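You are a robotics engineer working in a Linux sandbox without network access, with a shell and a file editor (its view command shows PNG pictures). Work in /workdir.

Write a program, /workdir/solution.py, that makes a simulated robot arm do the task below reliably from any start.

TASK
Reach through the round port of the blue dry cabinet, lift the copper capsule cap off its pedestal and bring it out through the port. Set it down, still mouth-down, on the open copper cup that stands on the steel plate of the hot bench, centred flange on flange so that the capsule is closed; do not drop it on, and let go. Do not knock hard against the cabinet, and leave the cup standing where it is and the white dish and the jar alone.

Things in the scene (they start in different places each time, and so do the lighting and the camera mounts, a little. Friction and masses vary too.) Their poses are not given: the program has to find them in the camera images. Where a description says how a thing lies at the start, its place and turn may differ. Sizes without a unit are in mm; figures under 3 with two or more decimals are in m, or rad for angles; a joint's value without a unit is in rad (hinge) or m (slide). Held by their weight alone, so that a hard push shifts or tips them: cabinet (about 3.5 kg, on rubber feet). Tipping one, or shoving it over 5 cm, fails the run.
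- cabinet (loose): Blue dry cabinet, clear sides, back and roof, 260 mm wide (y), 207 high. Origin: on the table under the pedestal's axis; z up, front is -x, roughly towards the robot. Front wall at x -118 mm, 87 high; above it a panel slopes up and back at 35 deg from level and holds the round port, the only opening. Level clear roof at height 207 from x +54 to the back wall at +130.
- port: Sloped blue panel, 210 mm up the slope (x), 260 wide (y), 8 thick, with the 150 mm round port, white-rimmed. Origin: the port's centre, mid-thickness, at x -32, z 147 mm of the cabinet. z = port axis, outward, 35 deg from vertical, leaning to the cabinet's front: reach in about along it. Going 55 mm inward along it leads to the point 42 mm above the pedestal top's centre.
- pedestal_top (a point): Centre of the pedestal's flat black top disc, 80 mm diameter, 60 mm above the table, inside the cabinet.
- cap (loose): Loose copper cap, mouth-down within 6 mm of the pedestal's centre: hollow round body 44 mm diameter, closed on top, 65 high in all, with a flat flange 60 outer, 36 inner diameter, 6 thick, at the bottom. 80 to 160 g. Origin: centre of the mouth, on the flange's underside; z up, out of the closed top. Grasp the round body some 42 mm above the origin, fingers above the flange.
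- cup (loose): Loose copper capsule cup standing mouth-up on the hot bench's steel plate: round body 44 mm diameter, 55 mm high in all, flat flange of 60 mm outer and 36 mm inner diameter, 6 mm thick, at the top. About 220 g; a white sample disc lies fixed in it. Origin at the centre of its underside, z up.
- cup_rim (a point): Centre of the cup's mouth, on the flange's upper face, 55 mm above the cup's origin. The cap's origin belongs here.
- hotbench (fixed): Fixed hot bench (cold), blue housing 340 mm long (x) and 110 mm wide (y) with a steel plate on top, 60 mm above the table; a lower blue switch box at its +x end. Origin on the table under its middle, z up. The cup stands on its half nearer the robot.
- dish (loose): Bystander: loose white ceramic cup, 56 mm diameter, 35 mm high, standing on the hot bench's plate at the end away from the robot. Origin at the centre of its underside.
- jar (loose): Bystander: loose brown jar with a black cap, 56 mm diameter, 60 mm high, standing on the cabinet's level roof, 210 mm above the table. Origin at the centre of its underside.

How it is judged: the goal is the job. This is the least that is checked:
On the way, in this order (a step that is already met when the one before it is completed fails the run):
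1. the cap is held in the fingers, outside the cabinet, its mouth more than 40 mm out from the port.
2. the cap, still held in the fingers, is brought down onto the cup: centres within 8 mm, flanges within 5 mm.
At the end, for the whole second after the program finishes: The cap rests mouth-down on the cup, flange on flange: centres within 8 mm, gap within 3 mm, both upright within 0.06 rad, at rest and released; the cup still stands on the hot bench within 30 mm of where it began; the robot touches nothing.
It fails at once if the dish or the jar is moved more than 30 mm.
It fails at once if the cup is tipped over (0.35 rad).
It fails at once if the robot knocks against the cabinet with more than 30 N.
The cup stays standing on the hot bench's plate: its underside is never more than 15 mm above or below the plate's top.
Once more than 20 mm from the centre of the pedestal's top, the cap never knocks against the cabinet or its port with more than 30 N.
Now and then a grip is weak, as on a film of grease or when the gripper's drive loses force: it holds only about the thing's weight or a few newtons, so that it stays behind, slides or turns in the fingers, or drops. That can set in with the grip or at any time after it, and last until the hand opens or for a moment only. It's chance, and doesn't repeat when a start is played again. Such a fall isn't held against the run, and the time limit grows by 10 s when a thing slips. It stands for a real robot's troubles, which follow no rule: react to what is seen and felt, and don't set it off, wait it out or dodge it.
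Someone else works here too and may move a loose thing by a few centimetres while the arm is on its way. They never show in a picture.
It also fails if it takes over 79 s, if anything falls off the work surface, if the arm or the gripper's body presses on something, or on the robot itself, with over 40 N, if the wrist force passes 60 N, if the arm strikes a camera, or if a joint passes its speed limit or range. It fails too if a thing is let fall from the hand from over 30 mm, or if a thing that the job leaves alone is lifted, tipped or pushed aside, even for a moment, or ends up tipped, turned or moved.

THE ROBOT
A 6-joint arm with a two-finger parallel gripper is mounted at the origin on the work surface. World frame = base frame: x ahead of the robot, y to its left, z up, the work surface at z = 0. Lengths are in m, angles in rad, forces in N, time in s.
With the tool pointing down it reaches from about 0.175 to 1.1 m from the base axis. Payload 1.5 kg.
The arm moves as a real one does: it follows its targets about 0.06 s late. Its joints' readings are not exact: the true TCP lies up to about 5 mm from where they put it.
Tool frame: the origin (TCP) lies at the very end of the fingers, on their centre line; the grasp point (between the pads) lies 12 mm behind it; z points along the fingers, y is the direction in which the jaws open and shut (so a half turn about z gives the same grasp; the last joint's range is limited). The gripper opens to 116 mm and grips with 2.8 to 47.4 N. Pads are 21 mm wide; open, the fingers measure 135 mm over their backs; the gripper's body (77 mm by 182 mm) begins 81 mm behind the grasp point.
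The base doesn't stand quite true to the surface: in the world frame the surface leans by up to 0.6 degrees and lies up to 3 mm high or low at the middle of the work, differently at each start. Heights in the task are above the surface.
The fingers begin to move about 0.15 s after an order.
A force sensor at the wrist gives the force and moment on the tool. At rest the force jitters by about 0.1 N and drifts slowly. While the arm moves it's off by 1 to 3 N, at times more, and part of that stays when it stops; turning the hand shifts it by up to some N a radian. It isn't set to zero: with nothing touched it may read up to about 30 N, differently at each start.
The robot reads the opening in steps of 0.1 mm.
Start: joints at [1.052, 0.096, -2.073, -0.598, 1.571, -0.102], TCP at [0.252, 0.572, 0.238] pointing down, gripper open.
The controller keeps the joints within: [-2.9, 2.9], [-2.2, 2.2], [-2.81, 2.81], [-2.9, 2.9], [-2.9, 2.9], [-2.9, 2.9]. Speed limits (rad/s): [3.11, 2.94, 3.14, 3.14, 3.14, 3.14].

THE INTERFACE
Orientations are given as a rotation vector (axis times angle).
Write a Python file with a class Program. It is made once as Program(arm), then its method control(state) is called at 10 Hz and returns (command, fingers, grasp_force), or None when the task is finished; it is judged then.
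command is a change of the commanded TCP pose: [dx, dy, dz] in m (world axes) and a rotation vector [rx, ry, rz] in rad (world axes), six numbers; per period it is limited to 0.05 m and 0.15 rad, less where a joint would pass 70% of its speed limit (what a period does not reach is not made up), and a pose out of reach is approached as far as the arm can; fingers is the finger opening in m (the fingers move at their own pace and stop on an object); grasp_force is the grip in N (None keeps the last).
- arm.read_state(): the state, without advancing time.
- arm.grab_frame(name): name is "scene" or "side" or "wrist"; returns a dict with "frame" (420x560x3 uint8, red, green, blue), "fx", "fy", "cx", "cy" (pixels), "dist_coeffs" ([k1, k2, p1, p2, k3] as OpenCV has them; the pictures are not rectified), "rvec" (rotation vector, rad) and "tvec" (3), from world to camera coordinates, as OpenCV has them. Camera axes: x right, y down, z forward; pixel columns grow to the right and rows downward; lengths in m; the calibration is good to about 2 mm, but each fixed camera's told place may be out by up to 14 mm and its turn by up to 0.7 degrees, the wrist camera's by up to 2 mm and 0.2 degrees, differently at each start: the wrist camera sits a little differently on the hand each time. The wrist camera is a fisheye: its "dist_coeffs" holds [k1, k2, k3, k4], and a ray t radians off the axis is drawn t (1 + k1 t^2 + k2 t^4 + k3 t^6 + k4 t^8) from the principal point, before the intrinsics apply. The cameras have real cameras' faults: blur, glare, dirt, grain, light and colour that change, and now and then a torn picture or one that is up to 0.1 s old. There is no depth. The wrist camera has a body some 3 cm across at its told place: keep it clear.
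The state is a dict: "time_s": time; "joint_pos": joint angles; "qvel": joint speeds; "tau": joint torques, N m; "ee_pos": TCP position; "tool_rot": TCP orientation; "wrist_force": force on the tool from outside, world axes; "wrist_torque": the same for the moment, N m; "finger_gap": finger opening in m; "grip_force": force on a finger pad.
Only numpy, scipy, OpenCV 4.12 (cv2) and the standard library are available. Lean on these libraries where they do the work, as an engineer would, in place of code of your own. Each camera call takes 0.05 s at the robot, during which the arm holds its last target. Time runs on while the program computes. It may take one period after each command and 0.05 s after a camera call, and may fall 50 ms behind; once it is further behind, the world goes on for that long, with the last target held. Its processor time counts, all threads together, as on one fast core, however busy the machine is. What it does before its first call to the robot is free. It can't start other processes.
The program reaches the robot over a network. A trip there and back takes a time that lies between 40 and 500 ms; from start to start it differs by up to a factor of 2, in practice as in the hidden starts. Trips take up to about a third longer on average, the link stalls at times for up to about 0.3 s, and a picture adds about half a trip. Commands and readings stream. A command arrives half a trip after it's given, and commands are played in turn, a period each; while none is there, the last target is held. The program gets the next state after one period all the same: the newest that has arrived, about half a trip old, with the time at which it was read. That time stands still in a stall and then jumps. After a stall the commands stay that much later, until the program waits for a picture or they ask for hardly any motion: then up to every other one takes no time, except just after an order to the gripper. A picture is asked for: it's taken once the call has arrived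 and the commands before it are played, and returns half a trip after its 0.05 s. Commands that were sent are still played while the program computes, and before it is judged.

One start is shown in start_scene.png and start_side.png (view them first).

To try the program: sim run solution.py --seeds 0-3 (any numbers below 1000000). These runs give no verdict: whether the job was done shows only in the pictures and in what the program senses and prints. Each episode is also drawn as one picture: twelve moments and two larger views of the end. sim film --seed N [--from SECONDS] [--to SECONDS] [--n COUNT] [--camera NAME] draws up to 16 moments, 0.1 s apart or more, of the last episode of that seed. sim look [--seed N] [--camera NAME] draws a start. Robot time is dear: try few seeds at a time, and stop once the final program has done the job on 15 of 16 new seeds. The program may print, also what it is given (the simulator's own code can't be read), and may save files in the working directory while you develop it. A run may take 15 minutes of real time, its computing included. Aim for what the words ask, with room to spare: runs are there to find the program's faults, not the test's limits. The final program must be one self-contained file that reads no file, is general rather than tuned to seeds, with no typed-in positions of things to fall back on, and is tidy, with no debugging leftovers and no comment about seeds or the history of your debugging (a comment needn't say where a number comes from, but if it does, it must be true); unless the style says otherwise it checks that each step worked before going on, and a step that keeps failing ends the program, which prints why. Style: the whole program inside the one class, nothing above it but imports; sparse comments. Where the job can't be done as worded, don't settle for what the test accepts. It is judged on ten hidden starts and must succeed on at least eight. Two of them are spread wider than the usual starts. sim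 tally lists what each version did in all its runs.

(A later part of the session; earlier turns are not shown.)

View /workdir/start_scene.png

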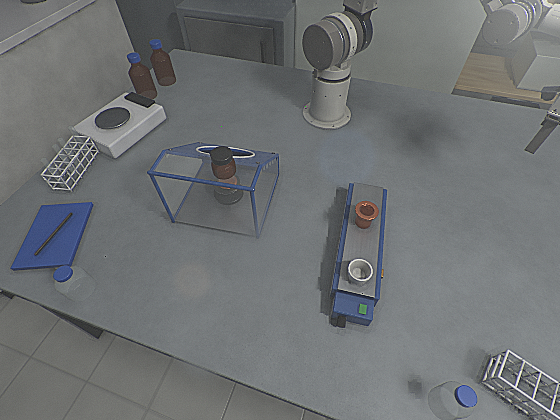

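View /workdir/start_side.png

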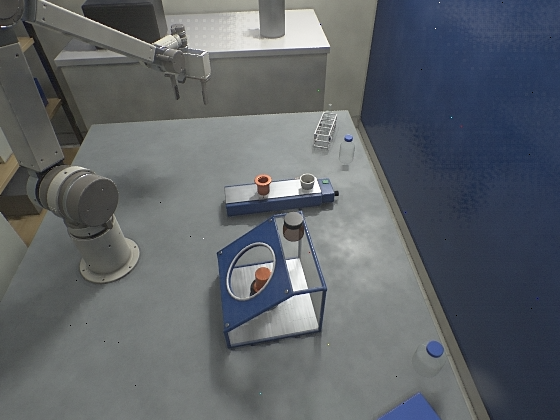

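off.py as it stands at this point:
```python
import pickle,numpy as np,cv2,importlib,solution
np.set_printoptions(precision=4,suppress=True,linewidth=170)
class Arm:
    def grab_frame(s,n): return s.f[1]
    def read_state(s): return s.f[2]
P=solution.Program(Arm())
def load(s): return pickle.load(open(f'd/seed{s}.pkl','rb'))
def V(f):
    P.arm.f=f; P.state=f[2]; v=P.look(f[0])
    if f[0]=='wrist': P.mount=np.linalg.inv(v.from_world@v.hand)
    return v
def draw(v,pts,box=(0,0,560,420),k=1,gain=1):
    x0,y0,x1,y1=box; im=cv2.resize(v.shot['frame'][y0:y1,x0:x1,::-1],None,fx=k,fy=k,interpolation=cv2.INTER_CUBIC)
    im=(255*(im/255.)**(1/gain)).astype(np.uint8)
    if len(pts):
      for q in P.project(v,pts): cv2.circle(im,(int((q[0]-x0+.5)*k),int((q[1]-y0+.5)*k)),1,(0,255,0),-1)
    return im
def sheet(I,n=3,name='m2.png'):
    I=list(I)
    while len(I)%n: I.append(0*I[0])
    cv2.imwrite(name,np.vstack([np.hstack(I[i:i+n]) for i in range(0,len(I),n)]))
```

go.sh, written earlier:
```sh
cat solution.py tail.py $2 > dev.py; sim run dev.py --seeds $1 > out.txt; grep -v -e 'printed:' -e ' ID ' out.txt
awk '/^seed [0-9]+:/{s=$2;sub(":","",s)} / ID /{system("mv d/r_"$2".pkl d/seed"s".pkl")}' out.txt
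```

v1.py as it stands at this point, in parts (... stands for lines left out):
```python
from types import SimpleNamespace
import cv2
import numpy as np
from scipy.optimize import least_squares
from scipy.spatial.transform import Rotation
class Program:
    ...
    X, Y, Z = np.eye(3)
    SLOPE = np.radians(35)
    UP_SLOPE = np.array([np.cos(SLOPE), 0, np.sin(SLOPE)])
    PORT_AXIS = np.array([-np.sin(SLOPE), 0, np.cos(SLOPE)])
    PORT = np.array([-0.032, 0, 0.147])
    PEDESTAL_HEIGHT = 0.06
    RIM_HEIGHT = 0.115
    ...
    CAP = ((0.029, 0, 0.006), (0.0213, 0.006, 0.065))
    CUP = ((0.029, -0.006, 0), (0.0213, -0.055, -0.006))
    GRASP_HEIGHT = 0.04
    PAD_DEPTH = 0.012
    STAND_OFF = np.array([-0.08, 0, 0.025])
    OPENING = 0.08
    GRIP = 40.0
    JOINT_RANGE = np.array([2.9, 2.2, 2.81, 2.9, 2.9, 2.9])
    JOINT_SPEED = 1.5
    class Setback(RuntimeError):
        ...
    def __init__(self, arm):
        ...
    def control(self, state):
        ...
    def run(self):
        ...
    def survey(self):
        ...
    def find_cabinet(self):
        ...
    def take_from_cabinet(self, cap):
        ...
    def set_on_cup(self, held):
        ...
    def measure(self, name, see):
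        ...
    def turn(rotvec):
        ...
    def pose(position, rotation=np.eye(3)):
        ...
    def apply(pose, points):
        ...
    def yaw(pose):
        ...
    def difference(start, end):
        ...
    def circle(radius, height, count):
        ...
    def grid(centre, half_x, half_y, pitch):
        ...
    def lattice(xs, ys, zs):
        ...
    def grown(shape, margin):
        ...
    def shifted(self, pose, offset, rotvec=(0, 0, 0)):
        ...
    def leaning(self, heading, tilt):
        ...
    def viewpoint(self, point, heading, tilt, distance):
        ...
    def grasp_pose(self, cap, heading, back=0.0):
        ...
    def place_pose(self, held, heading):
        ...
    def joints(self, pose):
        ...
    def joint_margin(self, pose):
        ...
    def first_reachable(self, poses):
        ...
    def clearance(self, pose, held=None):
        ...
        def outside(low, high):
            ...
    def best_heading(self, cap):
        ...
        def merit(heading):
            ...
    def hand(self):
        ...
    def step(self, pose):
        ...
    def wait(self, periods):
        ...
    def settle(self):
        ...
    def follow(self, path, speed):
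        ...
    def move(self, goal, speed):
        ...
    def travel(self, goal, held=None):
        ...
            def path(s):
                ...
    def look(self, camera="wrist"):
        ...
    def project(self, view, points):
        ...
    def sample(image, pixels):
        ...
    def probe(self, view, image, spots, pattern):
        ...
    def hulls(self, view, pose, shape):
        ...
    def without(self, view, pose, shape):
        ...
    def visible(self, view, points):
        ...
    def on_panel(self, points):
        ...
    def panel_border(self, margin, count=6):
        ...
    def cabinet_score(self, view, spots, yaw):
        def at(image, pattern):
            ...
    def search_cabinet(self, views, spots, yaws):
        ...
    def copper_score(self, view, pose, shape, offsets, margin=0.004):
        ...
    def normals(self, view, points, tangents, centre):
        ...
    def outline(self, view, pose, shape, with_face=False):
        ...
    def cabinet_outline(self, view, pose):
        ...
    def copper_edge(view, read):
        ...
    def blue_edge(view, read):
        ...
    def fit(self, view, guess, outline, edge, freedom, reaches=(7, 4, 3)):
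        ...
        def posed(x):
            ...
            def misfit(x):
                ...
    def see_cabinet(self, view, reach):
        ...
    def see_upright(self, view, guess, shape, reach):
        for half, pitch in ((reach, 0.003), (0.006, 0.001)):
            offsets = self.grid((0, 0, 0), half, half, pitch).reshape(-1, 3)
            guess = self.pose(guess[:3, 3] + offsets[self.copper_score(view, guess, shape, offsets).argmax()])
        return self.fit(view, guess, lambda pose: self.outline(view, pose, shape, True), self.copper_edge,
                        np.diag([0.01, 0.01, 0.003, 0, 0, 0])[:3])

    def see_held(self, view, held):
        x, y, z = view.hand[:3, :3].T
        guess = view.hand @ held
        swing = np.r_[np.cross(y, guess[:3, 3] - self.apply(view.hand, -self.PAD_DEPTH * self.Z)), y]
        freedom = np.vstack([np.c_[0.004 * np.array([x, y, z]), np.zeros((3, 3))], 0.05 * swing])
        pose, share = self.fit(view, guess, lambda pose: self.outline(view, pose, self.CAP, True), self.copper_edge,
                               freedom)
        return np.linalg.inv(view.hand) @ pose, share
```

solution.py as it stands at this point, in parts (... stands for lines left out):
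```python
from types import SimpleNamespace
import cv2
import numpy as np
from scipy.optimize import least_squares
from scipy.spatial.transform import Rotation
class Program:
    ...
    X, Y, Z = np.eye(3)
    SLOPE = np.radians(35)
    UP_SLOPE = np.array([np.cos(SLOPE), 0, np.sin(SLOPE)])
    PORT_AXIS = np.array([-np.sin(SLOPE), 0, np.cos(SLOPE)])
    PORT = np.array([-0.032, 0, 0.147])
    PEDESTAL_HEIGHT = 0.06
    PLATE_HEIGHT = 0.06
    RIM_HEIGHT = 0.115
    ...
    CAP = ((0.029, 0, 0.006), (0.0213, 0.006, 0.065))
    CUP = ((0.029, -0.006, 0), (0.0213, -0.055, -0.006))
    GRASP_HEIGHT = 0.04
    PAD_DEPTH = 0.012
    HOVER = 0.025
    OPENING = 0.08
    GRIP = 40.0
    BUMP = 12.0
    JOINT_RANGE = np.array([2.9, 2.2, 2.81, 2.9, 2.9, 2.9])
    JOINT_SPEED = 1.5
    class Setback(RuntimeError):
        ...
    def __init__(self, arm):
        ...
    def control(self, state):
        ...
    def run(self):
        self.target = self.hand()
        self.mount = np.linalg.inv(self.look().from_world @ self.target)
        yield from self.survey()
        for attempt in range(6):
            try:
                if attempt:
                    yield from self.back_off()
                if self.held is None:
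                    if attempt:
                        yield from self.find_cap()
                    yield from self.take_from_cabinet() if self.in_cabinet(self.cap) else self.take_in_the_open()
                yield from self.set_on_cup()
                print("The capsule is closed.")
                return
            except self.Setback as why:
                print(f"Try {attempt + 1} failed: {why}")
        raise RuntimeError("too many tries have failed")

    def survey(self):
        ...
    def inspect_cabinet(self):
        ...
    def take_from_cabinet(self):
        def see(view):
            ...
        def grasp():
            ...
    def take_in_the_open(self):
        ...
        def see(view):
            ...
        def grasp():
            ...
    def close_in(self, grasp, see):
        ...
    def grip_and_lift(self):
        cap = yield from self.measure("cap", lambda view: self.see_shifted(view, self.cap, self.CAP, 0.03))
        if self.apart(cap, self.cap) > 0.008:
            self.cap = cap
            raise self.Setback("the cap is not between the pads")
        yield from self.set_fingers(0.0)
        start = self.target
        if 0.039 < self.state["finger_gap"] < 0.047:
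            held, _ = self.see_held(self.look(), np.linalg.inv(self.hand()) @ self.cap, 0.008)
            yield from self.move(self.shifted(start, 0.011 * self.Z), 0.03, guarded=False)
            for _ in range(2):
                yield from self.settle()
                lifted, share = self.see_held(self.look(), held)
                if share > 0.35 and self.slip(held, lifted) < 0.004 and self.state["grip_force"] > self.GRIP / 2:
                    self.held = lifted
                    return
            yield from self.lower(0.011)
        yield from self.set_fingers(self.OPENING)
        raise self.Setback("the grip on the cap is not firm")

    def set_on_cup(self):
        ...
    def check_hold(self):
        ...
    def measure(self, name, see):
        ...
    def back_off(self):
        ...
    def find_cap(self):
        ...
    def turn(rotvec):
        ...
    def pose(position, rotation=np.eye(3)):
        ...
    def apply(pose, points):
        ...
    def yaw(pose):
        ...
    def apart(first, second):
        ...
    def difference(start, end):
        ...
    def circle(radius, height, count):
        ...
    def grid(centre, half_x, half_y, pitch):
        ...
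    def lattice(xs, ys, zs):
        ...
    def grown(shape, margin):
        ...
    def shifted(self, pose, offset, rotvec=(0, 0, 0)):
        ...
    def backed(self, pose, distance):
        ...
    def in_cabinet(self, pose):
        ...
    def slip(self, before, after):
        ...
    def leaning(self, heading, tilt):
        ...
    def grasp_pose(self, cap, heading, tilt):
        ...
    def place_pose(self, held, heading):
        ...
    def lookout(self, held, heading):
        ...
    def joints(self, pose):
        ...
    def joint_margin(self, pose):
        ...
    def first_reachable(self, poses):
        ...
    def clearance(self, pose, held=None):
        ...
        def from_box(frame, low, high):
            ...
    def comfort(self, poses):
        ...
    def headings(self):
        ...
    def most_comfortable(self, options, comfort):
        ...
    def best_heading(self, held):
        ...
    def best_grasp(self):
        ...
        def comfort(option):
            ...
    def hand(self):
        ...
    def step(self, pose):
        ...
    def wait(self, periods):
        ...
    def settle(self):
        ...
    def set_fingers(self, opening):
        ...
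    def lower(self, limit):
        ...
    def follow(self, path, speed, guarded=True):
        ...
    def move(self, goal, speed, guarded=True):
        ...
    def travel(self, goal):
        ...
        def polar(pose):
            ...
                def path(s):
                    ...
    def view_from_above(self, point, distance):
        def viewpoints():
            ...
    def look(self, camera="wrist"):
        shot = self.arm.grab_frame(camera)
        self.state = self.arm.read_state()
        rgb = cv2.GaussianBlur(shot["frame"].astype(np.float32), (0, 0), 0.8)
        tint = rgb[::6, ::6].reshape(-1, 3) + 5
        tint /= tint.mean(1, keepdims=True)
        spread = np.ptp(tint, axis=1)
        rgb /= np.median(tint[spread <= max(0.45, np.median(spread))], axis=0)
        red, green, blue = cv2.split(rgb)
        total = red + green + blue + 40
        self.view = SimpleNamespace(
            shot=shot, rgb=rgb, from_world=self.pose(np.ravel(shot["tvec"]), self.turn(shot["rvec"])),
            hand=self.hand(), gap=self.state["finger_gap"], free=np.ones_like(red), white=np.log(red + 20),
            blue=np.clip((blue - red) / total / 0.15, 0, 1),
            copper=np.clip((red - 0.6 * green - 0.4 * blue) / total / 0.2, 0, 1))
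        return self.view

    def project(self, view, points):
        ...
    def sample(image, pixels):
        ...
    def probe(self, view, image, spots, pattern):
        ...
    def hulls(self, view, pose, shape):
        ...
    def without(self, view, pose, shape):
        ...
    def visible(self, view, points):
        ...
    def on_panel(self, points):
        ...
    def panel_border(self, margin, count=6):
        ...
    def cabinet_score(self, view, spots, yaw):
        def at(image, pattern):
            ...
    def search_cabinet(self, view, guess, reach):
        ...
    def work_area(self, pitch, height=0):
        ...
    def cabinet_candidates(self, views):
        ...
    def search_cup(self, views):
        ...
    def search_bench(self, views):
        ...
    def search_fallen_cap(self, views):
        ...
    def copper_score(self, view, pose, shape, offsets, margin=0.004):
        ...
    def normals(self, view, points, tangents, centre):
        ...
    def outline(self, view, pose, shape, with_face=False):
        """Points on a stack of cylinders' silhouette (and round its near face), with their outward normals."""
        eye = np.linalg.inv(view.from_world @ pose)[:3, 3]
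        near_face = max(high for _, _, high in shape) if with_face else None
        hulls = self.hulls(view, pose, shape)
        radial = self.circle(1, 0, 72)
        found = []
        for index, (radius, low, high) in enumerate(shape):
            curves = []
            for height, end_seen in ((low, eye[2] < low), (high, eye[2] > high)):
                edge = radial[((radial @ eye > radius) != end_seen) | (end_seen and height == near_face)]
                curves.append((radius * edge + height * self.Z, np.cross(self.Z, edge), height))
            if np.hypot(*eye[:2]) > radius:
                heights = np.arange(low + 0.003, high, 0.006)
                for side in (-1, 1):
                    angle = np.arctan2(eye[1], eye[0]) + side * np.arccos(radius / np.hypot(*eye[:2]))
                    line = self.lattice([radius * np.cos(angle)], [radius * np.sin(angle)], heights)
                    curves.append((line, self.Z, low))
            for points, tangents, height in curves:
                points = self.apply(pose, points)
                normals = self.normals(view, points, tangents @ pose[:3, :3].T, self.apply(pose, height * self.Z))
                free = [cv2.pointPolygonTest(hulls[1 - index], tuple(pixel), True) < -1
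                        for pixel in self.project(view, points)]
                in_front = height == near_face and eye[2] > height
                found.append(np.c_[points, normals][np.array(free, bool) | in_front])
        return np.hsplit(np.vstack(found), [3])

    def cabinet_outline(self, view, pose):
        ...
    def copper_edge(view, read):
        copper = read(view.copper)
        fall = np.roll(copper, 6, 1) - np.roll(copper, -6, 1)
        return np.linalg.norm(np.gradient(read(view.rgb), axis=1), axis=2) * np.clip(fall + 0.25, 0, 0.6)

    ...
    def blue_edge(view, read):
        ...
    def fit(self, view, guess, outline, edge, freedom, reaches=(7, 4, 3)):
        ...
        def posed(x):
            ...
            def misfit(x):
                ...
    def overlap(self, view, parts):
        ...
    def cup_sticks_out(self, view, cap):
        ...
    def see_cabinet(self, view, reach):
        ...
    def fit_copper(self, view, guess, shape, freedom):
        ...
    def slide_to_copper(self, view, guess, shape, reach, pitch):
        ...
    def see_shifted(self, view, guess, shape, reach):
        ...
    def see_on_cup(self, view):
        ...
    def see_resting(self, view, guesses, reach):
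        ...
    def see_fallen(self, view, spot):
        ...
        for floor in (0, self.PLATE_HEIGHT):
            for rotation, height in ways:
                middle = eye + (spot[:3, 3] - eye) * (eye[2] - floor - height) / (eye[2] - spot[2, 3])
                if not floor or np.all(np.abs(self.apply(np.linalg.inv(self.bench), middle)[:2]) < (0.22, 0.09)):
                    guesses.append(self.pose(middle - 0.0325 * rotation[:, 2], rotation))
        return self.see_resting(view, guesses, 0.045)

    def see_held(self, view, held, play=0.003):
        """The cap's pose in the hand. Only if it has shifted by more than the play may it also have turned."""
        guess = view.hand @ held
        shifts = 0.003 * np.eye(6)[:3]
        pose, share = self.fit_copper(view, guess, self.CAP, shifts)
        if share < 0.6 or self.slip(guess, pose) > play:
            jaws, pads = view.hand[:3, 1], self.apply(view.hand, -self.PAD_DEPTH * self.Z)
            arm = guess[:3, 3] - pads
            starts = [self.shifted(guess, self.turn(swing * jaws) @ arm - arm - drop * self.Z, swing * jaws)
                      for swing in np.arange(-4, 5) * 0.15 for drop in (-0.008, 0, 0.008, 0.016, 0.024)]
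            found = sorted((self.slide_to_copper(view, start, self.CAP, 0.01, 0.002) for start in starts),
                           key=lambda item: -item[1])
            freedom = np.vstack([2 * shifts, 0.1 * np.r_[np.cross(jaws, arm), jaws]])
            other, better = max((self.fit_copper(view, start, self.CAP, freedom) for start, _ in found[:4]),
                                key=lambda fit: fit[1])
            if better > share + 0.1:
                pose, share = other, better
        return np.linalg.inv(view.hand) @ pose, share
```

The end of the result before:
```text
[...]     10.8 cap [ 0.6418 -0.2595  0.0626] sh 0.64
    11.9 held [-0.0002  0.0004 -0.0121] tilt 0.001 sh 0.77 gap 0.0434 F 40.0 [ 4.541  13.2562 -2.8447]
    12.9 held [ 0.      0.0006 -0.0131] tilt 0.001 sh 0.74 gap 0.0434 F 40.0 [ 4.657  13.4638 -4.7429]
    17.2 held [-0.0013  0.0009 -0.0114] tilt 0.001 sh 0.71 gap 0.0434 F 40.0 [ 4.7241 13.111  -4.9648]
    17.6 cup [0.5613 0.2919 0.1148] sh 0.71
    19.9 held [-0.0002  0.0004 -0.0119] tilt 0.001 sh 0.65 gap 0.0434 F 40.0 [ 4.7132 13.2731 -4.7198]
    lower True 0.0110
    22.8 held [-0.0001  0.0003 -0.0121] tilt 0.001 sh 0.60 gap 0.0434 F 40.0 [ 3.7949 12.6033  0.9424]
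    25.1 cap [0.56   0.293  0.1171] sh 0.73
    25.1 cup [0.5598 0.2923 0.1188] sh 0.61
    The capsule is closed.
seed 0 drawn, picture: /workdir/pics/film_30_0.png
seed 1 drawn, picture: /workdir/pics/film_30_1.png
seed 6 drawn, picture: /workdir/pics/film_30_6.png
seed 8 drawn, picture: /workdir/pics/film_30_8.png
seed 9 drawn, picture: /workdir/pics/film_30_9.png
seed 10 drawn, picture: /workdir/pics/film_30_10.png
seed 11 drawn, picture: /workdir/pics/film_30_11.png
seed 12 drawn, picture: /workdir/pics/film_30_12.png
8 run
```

```bash
cd /workdir; cat > t2.py <<'E'
from off import *
I=[]
for s,ii in ((1,(7,8,9,11,12)),(9,(8,9,12)),(12,(8,9,12)),(0,(9,))):
    log,fr,fits=load(s)
    for i in ii:
        v=V(fr[i]); p=[f[3] for f in fits if f[0]==i][0]; q=P.outline(v,p,P.CAP,True)[0]
        I.append(draw(v,q[P.visible(v,q)],(195,195,345,345),3,1.8))
sheet(I,4)
E
python3 t2.py
```

View /workdir/m2.png

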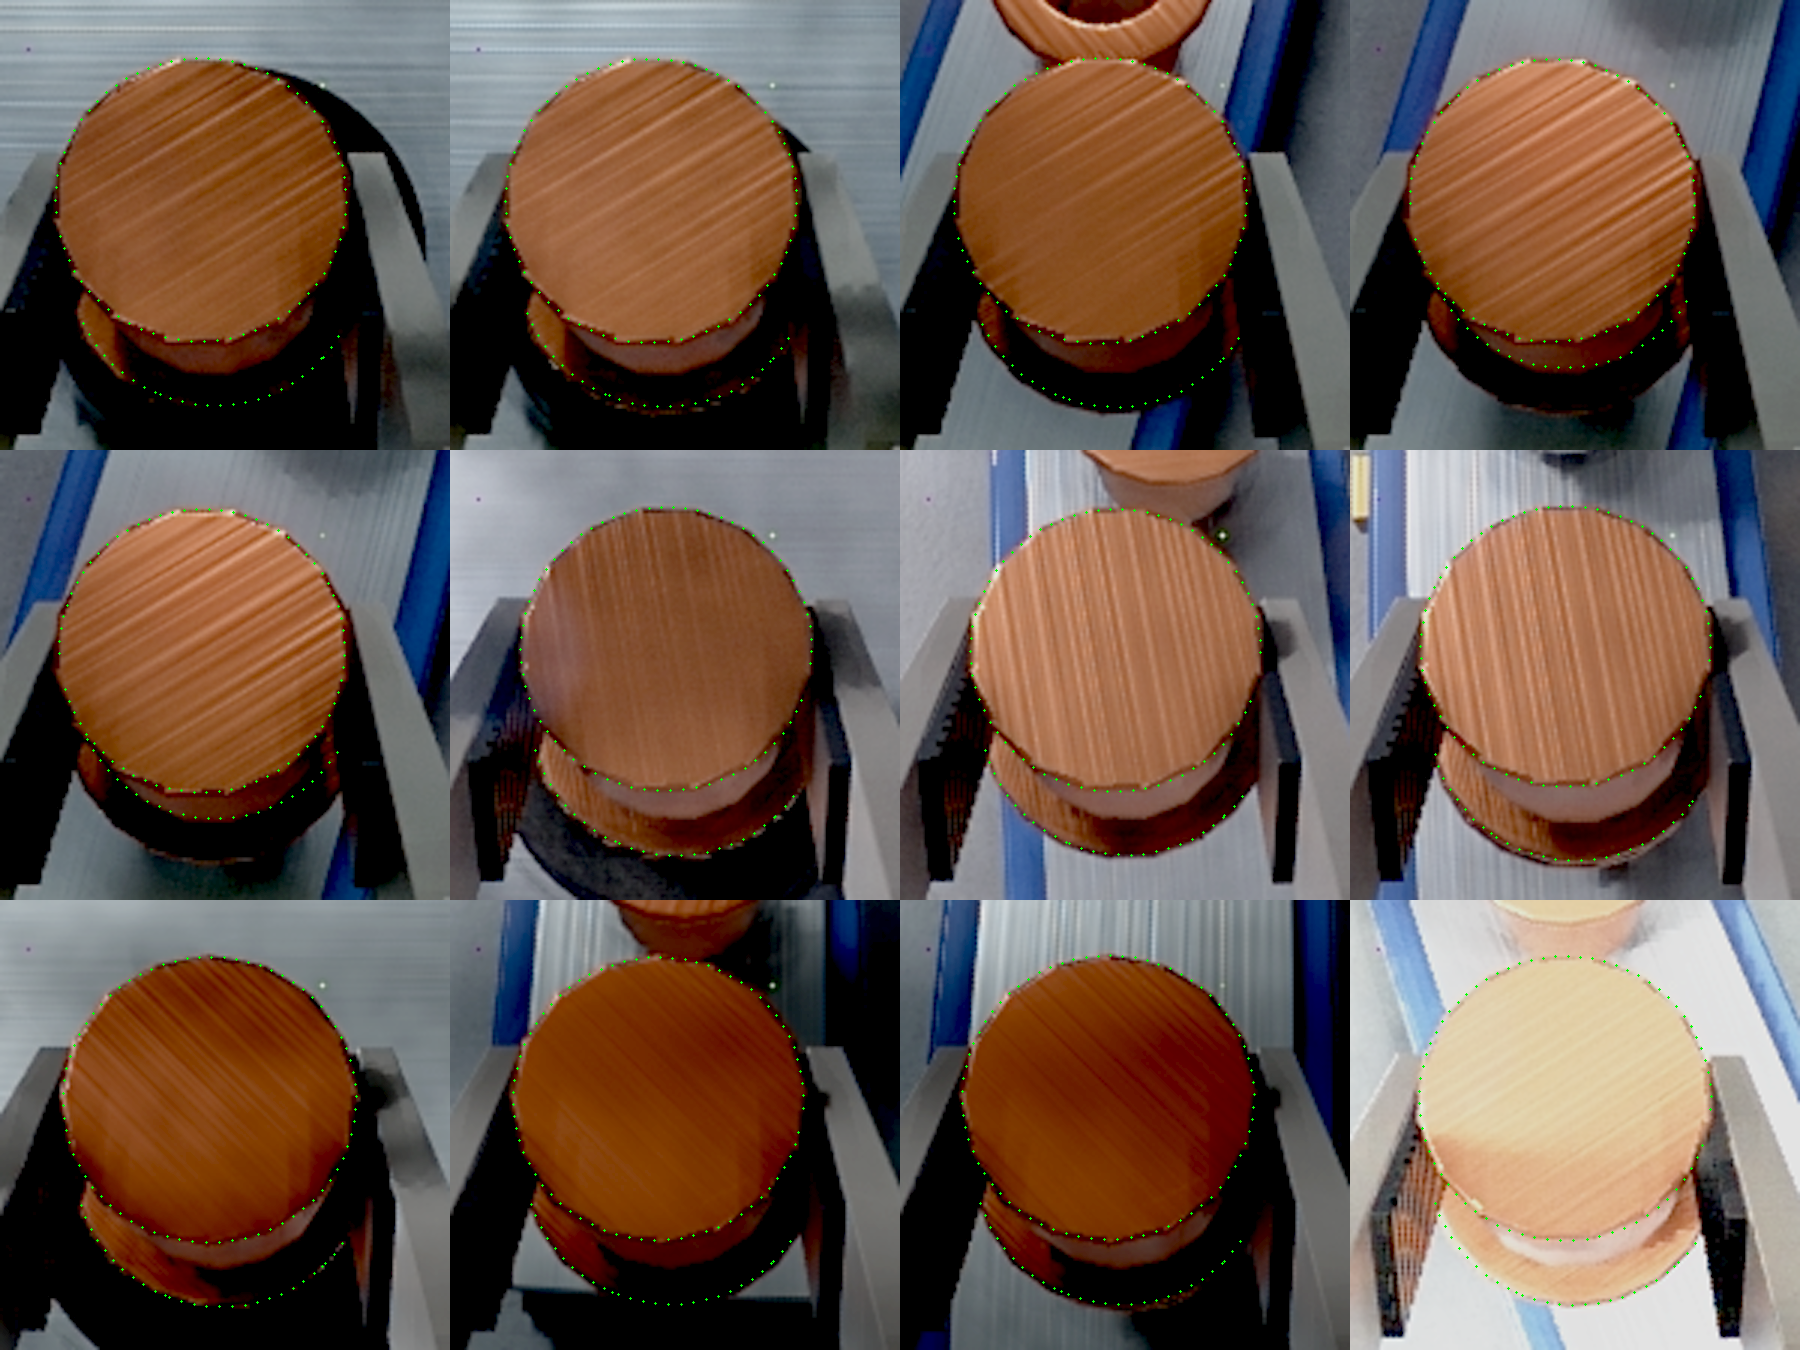

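```bash
cd /workdir; python3 - <<'E'
s=open('solution.py').read()
i=s.index('    def see_held(')
s=s[:i]+'''    def see_held(self, view, held):
        """The cap's pose in the hand. Only if its top has moved is it searched for slid or swung."""
        guess = view.hand @ held
        shifts = 0.003 * np.eye(6)[:3]
        pose, share = self.fit_copper(view, guess, self.CAP, shifts)
        tops = self.project(view, np.array([self.apply(cap, self.CAP[1][2] * self.Z) for cap in (guess, pose)]))
        if share < 0.45 or np.linalg.norm(tops[0] - tops[1]) > 3.5 or self.slip(guess, pose) > 0.003:
            jaws, pads = view.hand[:3, 1], self.apply(view.hand, -self.PAD_DEPTH * self.Z)
            arm = guess[:3, 3] - pads
            freedom = np.vstack([shifts, 0.06 * np.r_[np.cross(jaws, arm), jaws]])
            fits = [(pose, share)]
            for swing in np.arange(-5, 6) * 0.1:
                start = self.shifted(guess, self.turn(swing * jaws) @ arm - arm, swing * jaws)
                slides = self.lattice(np.arange(-4, 5) * 0.001, [0], np.arange(-14, 7) * 0.002)
                slides = slides @ np.array([np.cross(jaws, self.Z), jaws, self.Z])
                start = self.shifted(start, slides[self.copper_score(view, start, self.CAP, slides).argmax()])
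                fits.append(self.fit_copper(view, start, self.CAP, freedom))
            gripped = self.apply(np.linalg.inv(guess), pads)
            pose, share = max(fits, key=lambda fit: fit[1] - 30 * np.hypot(*(self.apply(fit[0], gripped) - pads)[:2]))
        return np.linalg.inv(view.hand) @ pose, share
'''
s=s.replace("in_front = height == near_face and eye[2] > height","in_front = high == near_face and eye[2] > low")
s=s.replace("            held, _ = self.see_held(self.look(), np.linalg.inv(self.hand()) @ self.cap, 0.008)\n","            cap, share = self.see_shifted(self.look(), self.cap, self.CAP, 0.009)\n            held = np.linalg.inv(self.hand()) @ (cap if share > 0.35 else self.cap)\n")
s=s.replace("return np.linalg.norm(np.gradient(read(view.rgb), axis=1), axis=2) * np.clip(fall + 0.25, 0, 0.6)","shade = 16 * np.sqrt(read(view.rgb) + 8)\n        return np.linalg.norm(np.gradient(shade, axis=1), axis=2) * np.clip(fall + 0.3, 0, 0.6)")
open('solution.py','w').write(s)
E
cat > t3.py <<'E'
from off import *
import time
for s in (0,1,6,8,9,10,11,12):
    log,fr,fits=load(s); v=V(fr[7]); g=[f[3] for f in fits if f[0]==7][0]; c,sh=P.see_shifted(v,g,P.CAP,.009); H=np.linalg.inv(v.hand)@c
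    for i in (9,11):
      v=V(fr[i]); out=[];t=time.time()
      for sw,dr in ((0,0),(.08,0),(-.08,0),(0,.006),(0,.016),(.25,.008),(-.25,.008),(.12,.015)):
        T=v.hand@H; pads=P.apply(v.hand,-.012*P.Z); j=v.hand[:3,1]; T2=P.shifted(T,dr*P.Z); arm=T2[:3,3]-pads
        G=P.shifted(T2,P.turn(sw*j)@arm-arm,sw*j); h,sh=P.see_held(v,np.linalg.inv(v.hand)@G); d=P.difference(T,v.hand@h)
        out.append('%3.1f/%4.1f/%.2f'%(1e3*np.hypot(*d[:2]),1e3*d[2],sh))
      print(s,i,*out,'%.2f'%((time.time()-t)/7))
E
python3 t3.py
```

```text
0 9 0.5/-1.1/0.58 0.3/-4.1/0.62 0.5/-2.2/0.64 0.5/-0.5/0.57 2.4/-1.1/0.60 0.5/-3.9/0.62 0.6/-2.6/0.62 2.4/-1.8/0.58 0.58
0 11 0.3/-1.4/0.61 4.8/-1.6/0.73 1.0/-2.4/0.60 0.3/-1.1/0.65 0.5/-4.3/0.64 2.4/-1.7/0.65 2.4/-1.7/0.66 0.3/-4.9/0.64 0.50
1 9 0.2/ 1.4/0.65 0.9/-1.2/0.85 0.9/-1.1/0.85 0.9/-0.8/0.87 0.9/-1.1/0.85 1.0/-1.3/0.89 1.0/-1.6/0.88 0.9/-1.0/0.85 0.58
1 11 0.6/ 1.6/0.54 1.6/-0.9/0.79 1.6/-0.9/0.79 2.0/-3.1/0.74 1.6/-0.6/0.74 1.6/-1.8/0.79 1.6/-1.7/0.82 1.6/-0.8/0.81 0.57
6 9 0.1/-1.2/0.56 5.4/-2.2/0.73 0.8/-1.1/0.65 0.7/-1.4/0.64 0.7/-1.0/0.65 0.8/-1.9/0.65 0.8/-1.9/0.65 0.8/-4.3/0.70 0.57
6 11 0.4/-1.4/0.60 5.5/-2.1/0.77 0.3/-2.2/0.65 0.4/-2.6/0.63 0.7/-1.6/0.62 0.6/-2.2/0.68 0.6/-2.4/0.66 0.8/-3.2/0.67 0.57
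8 9 0.2/ 0.2/0.74 0.3/-0.7/0.77 4.0/-1.6/0.49 0.3/-1.2/0.77 0.3/-0.7/0.77 0.4/-0.9/0.75 0.3/-1.0/0.75 0.3/-1.0/0.78 0.50
8 11 0.1/ 0.7/0.79 4.3/ 1.5/0.50 3.9/-1.4/0.48 0.5/-0.3/0.88 0.5/-0.6/0.89 0.5/-0.5/0.89 0.6/-0.4/0.89 0.5/-0.7/0.87 0.42
9 9 0.1/-1.5/0.64 0.7/-3.9/0.82 0.8/-4.6/0.88 0.8/-3.6/0.80 0.8/-3.6/0.82 0.8/-3.7/0.82 0.8/-3.8/0.85 0.8/-4.0/0.87 0.57
9 11 0.2/-1.1/0.58 0.8/-2.9/0.74 0.8/-3.2/0.79 0.8/-3.3/0.72 1.1/-4.3/0.74 0.8/-2.4/0.71 0.8/-2.5/0.73 0.7/-3.2/0.75 0.57
10 9 0.3/-0.4/0.70 0.8/-2.1/0.87 0.7/-2.6/0.85 0.7/-2.6/0.85 0.8/-2.8/0.85 0.7/-4.5/0.88 0.8/-2.5/0.86 0.7/-2.5/0.85 0.58
10 11 0.3/ 0.0/0.70 0.3/-2.1/0.83 3.3/-2.4/0.46 0.4/-1.4/0.79 0.5/-0.8/0.80 0.4/-2.2/0.85 0.4/-2.3/0.87 0.4/-2.3/0.86 0.49
11 9 0.3/-0.4/0.77 0.2/-1.4/0.85 0.2/-2.4/0.82 0.2/-2.4/0.83 0.2/-2.4/0.83 0.2/-2.4/0.83 0.2/-2.2/0.81 0.2/-2.4/0.84 0.56
11 11 1.8/-0.6/0.88 1.8/-0.9/0.87 1.8/-0.1/0.87 1.8/-0.7/0.88 1.8/-0.8/0.88 1.8/ 0.2/0.89 1.8/ 0.3/0.87 1.8/-0.1/0.89 0.65
12 9 0.5/-1.7/0.74 0.8/-2.9/0.75 0.8/-3.1/0.75 0.9/-2.8/0.77 0.9/-2.7/0.82 0.9/-2.8/0.77 0.8/-2.9/0.77 0.8/-2.4/0.76 0.59
12 11 0.4/-0.7/0.70 0.3/-1.9/0.72 0.3/-2.1/0.71 0.3/-2.0/0.81 0.4/ 0.1/0.74 0.3/-1.8/0.76 0.3/-2.1/0.77 0.3/-2.0/0.76 0.59
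```

```bash
cd /workdir; python3 - <<'E'
s=open('solution.py').read()
s=s.replace("share < 0.45 or np.linalg.norm(tops[0] - tops[1]) > 3.5","share < 0.52 or np.linalg.norm(tops[0] - tops[1]) > 2.5")
s=s.replace('''            pose, share = max(fits, key=lambda fit: fit[1] - 30 * np.hypot(*(self.apply(fit[0], gripped) - pads)[:2]))
''','''
            def merit(fit):
                around = self.outline(view, fit[0], self.grown(self.CAP, 0.002))[0]
                spill = self.sample(view.copper, self.project(view, around)[None]).mean()
                return fit[1] - spill - 30 * np.hypot(*(self.apply(fit[0], gripped) - pads)[:2])

            pose, share = max(fits, key=merit)
''')
s=s.replace("        return self.view\n",'''        if camera == "wrist":
            if self.mount is None:
                self.mount = np.linalg.inv(self.view.from_world @ self.hand())
            self.view.hand = np.linalg.inv(self.mount @ self.view.from_world)
        return self.view
''').replace("hand=self.hand(), gap","gap").replace("        self.mount = np.linalg.inv(self.look().from_world @ self.target)\n","        self.look()\n")
s=s.replace("held = np.linalg.inv(self.hand()) @ (cap","held = np.linalg.inv(self.view.hand) @ (cap")
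open('solution.py','w').write(s)
E
python3 t3.py; bash go.sh 13-24 > o2.txt; grep -v -e ' cab ' -e drawn o2.txt | awk '/ held /{if($0!~/tilt -?0.00/)print;next} / cap | cup /{a=b;b=c;c=$0; if($0~/ cup /&&!u){u=$0};next} /capsule|Stopped/{print u; print b;u=""} {print}'
```

```text
0 9 0.6/-0.9/0.58 0.2/-3.6/0.59 0.4/-2.5/0.65 0.5/-0.5/0.56 2.0/-1.6/0.60 0.9/-2.2/0.58 0.8/-2.4/0.58 1.9/-1.7/0.57 0.65
0 11 0.5/-0.8/0.60 1.1/-1.5/0.56 0.3/-3.2/0.67 0.6/-0.4/0.62 0.4/-4.1/0.66 2.0/-1.7/0.59 3.0/-1.0/0.68 2.0/-1.5/0.62 0.52
1 9 0.4/ 1.4/0.68 1.2/-1.3/0.84 1.2/-2.4/0.89 1.1/-0.7/0.85 1.1/-0.7/0.85 1.1/-1.1/0.85 1.1/-0.7/0.85 1.1/-1.2/0.84 0.63
1 11 0.5/ 1.5/0.57 1.5/-0.8/0.82 1.5/-0.7/0.78 1.9/-2.5/0.78 1.8/-2.2/0.82 1.6/-1.9/0.80 1.5/-1.8/0.83 1.5/-0.7/0.80 0.63
6 9 0.4/-1.0/0.56 0.5/-1.5/0.65 0.5/-1.4/0.64 0.4/-0.5/0.63 0.5/-0.9/0.64 0.5/-1.6/0.66 0.5/-1.8/0.65 0.6/-4.1/0.69 0.56
6 11 0.5/-1.3/0.61 0.6/-1.3/0.65 0.4/-1.9/0.65 0.6/-1.1/0.62 0.6/-1.2/0.66 0.6/-1.8/0.67 0.6/-2.1/0.68 0.8/-3.8/0.67 0.32
8 9 0.2/ 0.1/0.74 0.3/-0.6/0.76 0.3/-0.4/0.75 0.3/-0.9/0.77 0.3/-0.7/0.77 0.3/ 0.3/0.76 0.4/-0.9/0.78 0.3/-0.9/0.80 0.32
8 11 0.2/ 0.8/0.79 0.5/-0.6/0.87 0.5/-0.5/0.88 0.6/ 0.0/0.87 0.5/-0.5/0.88 0.5/-2.0/0.88 0.5/-0.6/0.88 0.5/-0.6/0.87 0.32
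9 9 0.3/-1.2/0.65 0.4/-3.4/0.83 0.5/-3.7/0.87 0.5/-3.1/0.82 0.4/-3.4/0.82 0.4/-2.8/0.81 0.4/-3.4/0.82 0.4/-3.3/0.83 0.31
9 11 0.2/-0.9/0.59 0.8/-3.0/0.74 0.7/-3.2/0.76 0.7/-3.0/0.74 0.9/-3.9/0.78 0.8/-2.4/0.70 0.8/-2.4/0.74 0.7/-3.0/0.77 0.32
10 9 0.2/-0.2/0.70 0.4/-2.5/0.85 0.4/-2.7/0.90 0.4/-2.4/0.87 0.4/-2.4/0.87 0.4/-3.2/0.88 0.4/-3.3/0.87 0.4/-2.3/0.85 0.33
10 11 0.3/-0.0/0.71 0.4/-2.2/0.80 0.7/-2.3/0.85 0.4/-0.7/0.80 0.5/-0.8/0.80 0.4/-2.1/0.84 0.4/-2.4/0.88 0.4/-2.4/0.86 0.33
11 9 0.4/-0.5/0.80 0.3/-2.4/0.84 0.3/-2.3/0.83 0.4/-1.7/0.83 0.3/-1.9/0.86 0.3/-1.9/0.85 0.3/-2.1/0.83 0.3/-2.6/0.83 0.32
11 11 0.4/-0.5/0.83 0.3/-1.8/0.89 0.4/-2.2/0.88 0.4/-2.1/0.88 0.4/-2.1/0.88 0.4/-0.8/0.88 0.4/-2.0/0.87 0.4/-2.0/0.88 0.32
12 9 0.4/-1.3/0.74 0.3/-2.3/0.75 0.2/-1.2/0.75 0.2/-2.4/0.75 0.2/-2.3/0.76 0.2/-1.8/0.77 0.2/-1.9/0.77 0.2/-1.5/0.76 0.33
12 11 0.4/-0.7/0.70 0.3/-1.9/0.73 0.3/-1.9/0.70 0.3/-2.1/0.79 0.3/-1.3/0.73 0.3/-1.7/0.76 0.3/-2.1/0.76 0.3/-1.9/0.74 0.33
seed 13: ran (24.94 s, 1.31 s of it while the program computed)
  peaks (forces smoothed over 0.04 s; joint_speed as a share of its limit): {'wrist_N': 5.26, 'joint_speed': 0.35}
    lower True 0.0065
    16.6 cup [0.5033 0.2418 0.1136] sh 0.68
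    23.5 cap [0.5021 0.2424 0.1179] sh 0.59
    The capsule is closed.
seed 14: ran (27.6 s, 1.14 s of it while the program computed)
  peaks (forces smoothed over 0.04 s; joint_speed as a share of its limit): {'wrist_N': 5.75, 'joint_speed': 0.22}
    lower True 0.0115
    18.4 cup [0.6361 0.295  0.1134] sh 0.82
    26.1 cap [0.6363 0.2953 0.1119] sh 0.80
    The capsule is closed.
seed 15: ran (24.77 s, 1.15 s of it while the program computed)
  peaks (forces smoothed over 0.04 s; joint_speed as a share of its limit): {'wrist_N': 8.07, 'joint_speed': 0.43}
    lower True 0.0120
    15.8 cup [ 0.4378 -0.1921  0.1134] sh 0.97
    23.3 cap [ 0.4381 -0.1922  0.1108] sh 0.68
    The capsule is closed.
seed 16: ran (26.91 s, 0.96 s of it while the program computed)
  peaks (forces smoothed over 0.04 s; joint_speed as a share of its limit): {'wrist_N': 6.7, 'joint_speed': 0.32}
    lower True 0.0090
    18.2 cup [0.4477 0.2647 0.1161] sh 0.83
    25.4 cap [0.4477 0.2655 0.1162] sh 0.66
    The capsule is closed.
seed 17: ran (24.71 s, 1.07 s of it while the program computed)
  peaks (forces smoothed over 0.04 s; joint_speed as a share of its limit): {'wrist_N': 10.68, 'joint_speed': 0.44}
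    lower True 0.0080
    16.3 cup [ 0.4925 -0.1034  0.115 ] sh 0.70
    23.3 cap [ 0.4922 -0.1041  0.1172] sh 0.66
    The capsule is closed.
seed 18: ran (25.59 s, 1.12 s of it while the program computed)
  peaks (forces smoothed over 0.04 s; joint_speed as a share of its limit): {'wrist_N': 6.85, 'joint_speed': 0.28}
    lower True 0.0075
    17.6 cup [0.5338 0.3132 0.1143] sh 0.79
    24.1 cap [0.5334 0.3137 0.1158] sh 0.68
    The capsule is closed.
seed 19: ran (25.55 s, 1.06 s of it while the program computed)
  peaks (forces smoothed over 0.04 s; joint_speed as a share of its limit): {'wrist_N': 6.45, 'joint_speed': 0.25}
    lower True 0.0075
    17.2 cup [0.5441 0.1531 0.1122] sh 0.79
    24.1 cap [0.5447 0.1533 0.1137] sh 0.62
    The capsule is closed.
seed 20: ran (26.49 s, 1.68 s of it while the program computed)
  peaks (forces smoothed over 0.04 s; joint_speed as a share of its limit): {'wrist_N': 6.14, 'joint_speed': 0.3}
    lower True 0.0070
    18.6 cup [0.5908 0.2591 0.1117] sh 0.93
    25.0 cap [0.59   0.2592 0.1141] sh 0.63
    The capsule is closed.
seed 21: ran (22.77 s, 1.14 s of it while the program computed)
  peaks (forces smoothed over 0.04 s; joint_speed as a share of its limit): {'wrist_N': 6.07, 'joint_speed': 0.25}
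    lower True 0.0055
    15.2 cup [ 0.5816 -0.2466  0.1141] sh 0.86
    21.3 cap [ 0.5819 -0.2472  0.1167] sh 0.70
    The capsule is closed.
seed 22: ran (25.26 s, 1.11 s of it while the program computed)
  peaks (forces smoothed over 0.04 s; joint_speed as a share of its limit): {'wrist_N': 9.04, 'joint_speed': 0.41}
    lower True 0.0095
    16.7 cup [0.4966 0.1501 0.1126] sh 0.79
    23.8 cap [0.4964 0.1506 0.1119] sh 0.76
    The capsule is closed.
seed 23: ran (26.16 s, 1.72 s of it while the program computed)
  peaks (forces smoothed over 0.04 s; joint_speed as a share of its limit): {'wrist_N': 6.43, 'joint_speed': 0.3}
    lower True 0.0080
    17.5 cup [ 0.5864 -0.0713  0.118 ] sh 0.62
    24.6 cap [ 0.5857 -0.0712  0.1191] sh 0.62
    The capsule is closed.
seed 24: ran (26.65 s, 1.32 s of it while the program computed)
  peaks (forces smoothed over 0.04 s; joint_speed as a share of its limit): {'wrist_N': 7.41, 'joint_speed': 0.3}
    lower True 0.0060
    18.9 cup [0.6361 0.2301 0.1132] sh 0.78
    25.2 cap [0.6374 0.2305 0.1156] sh 0.68
    The capsule is closed.
12 run
```

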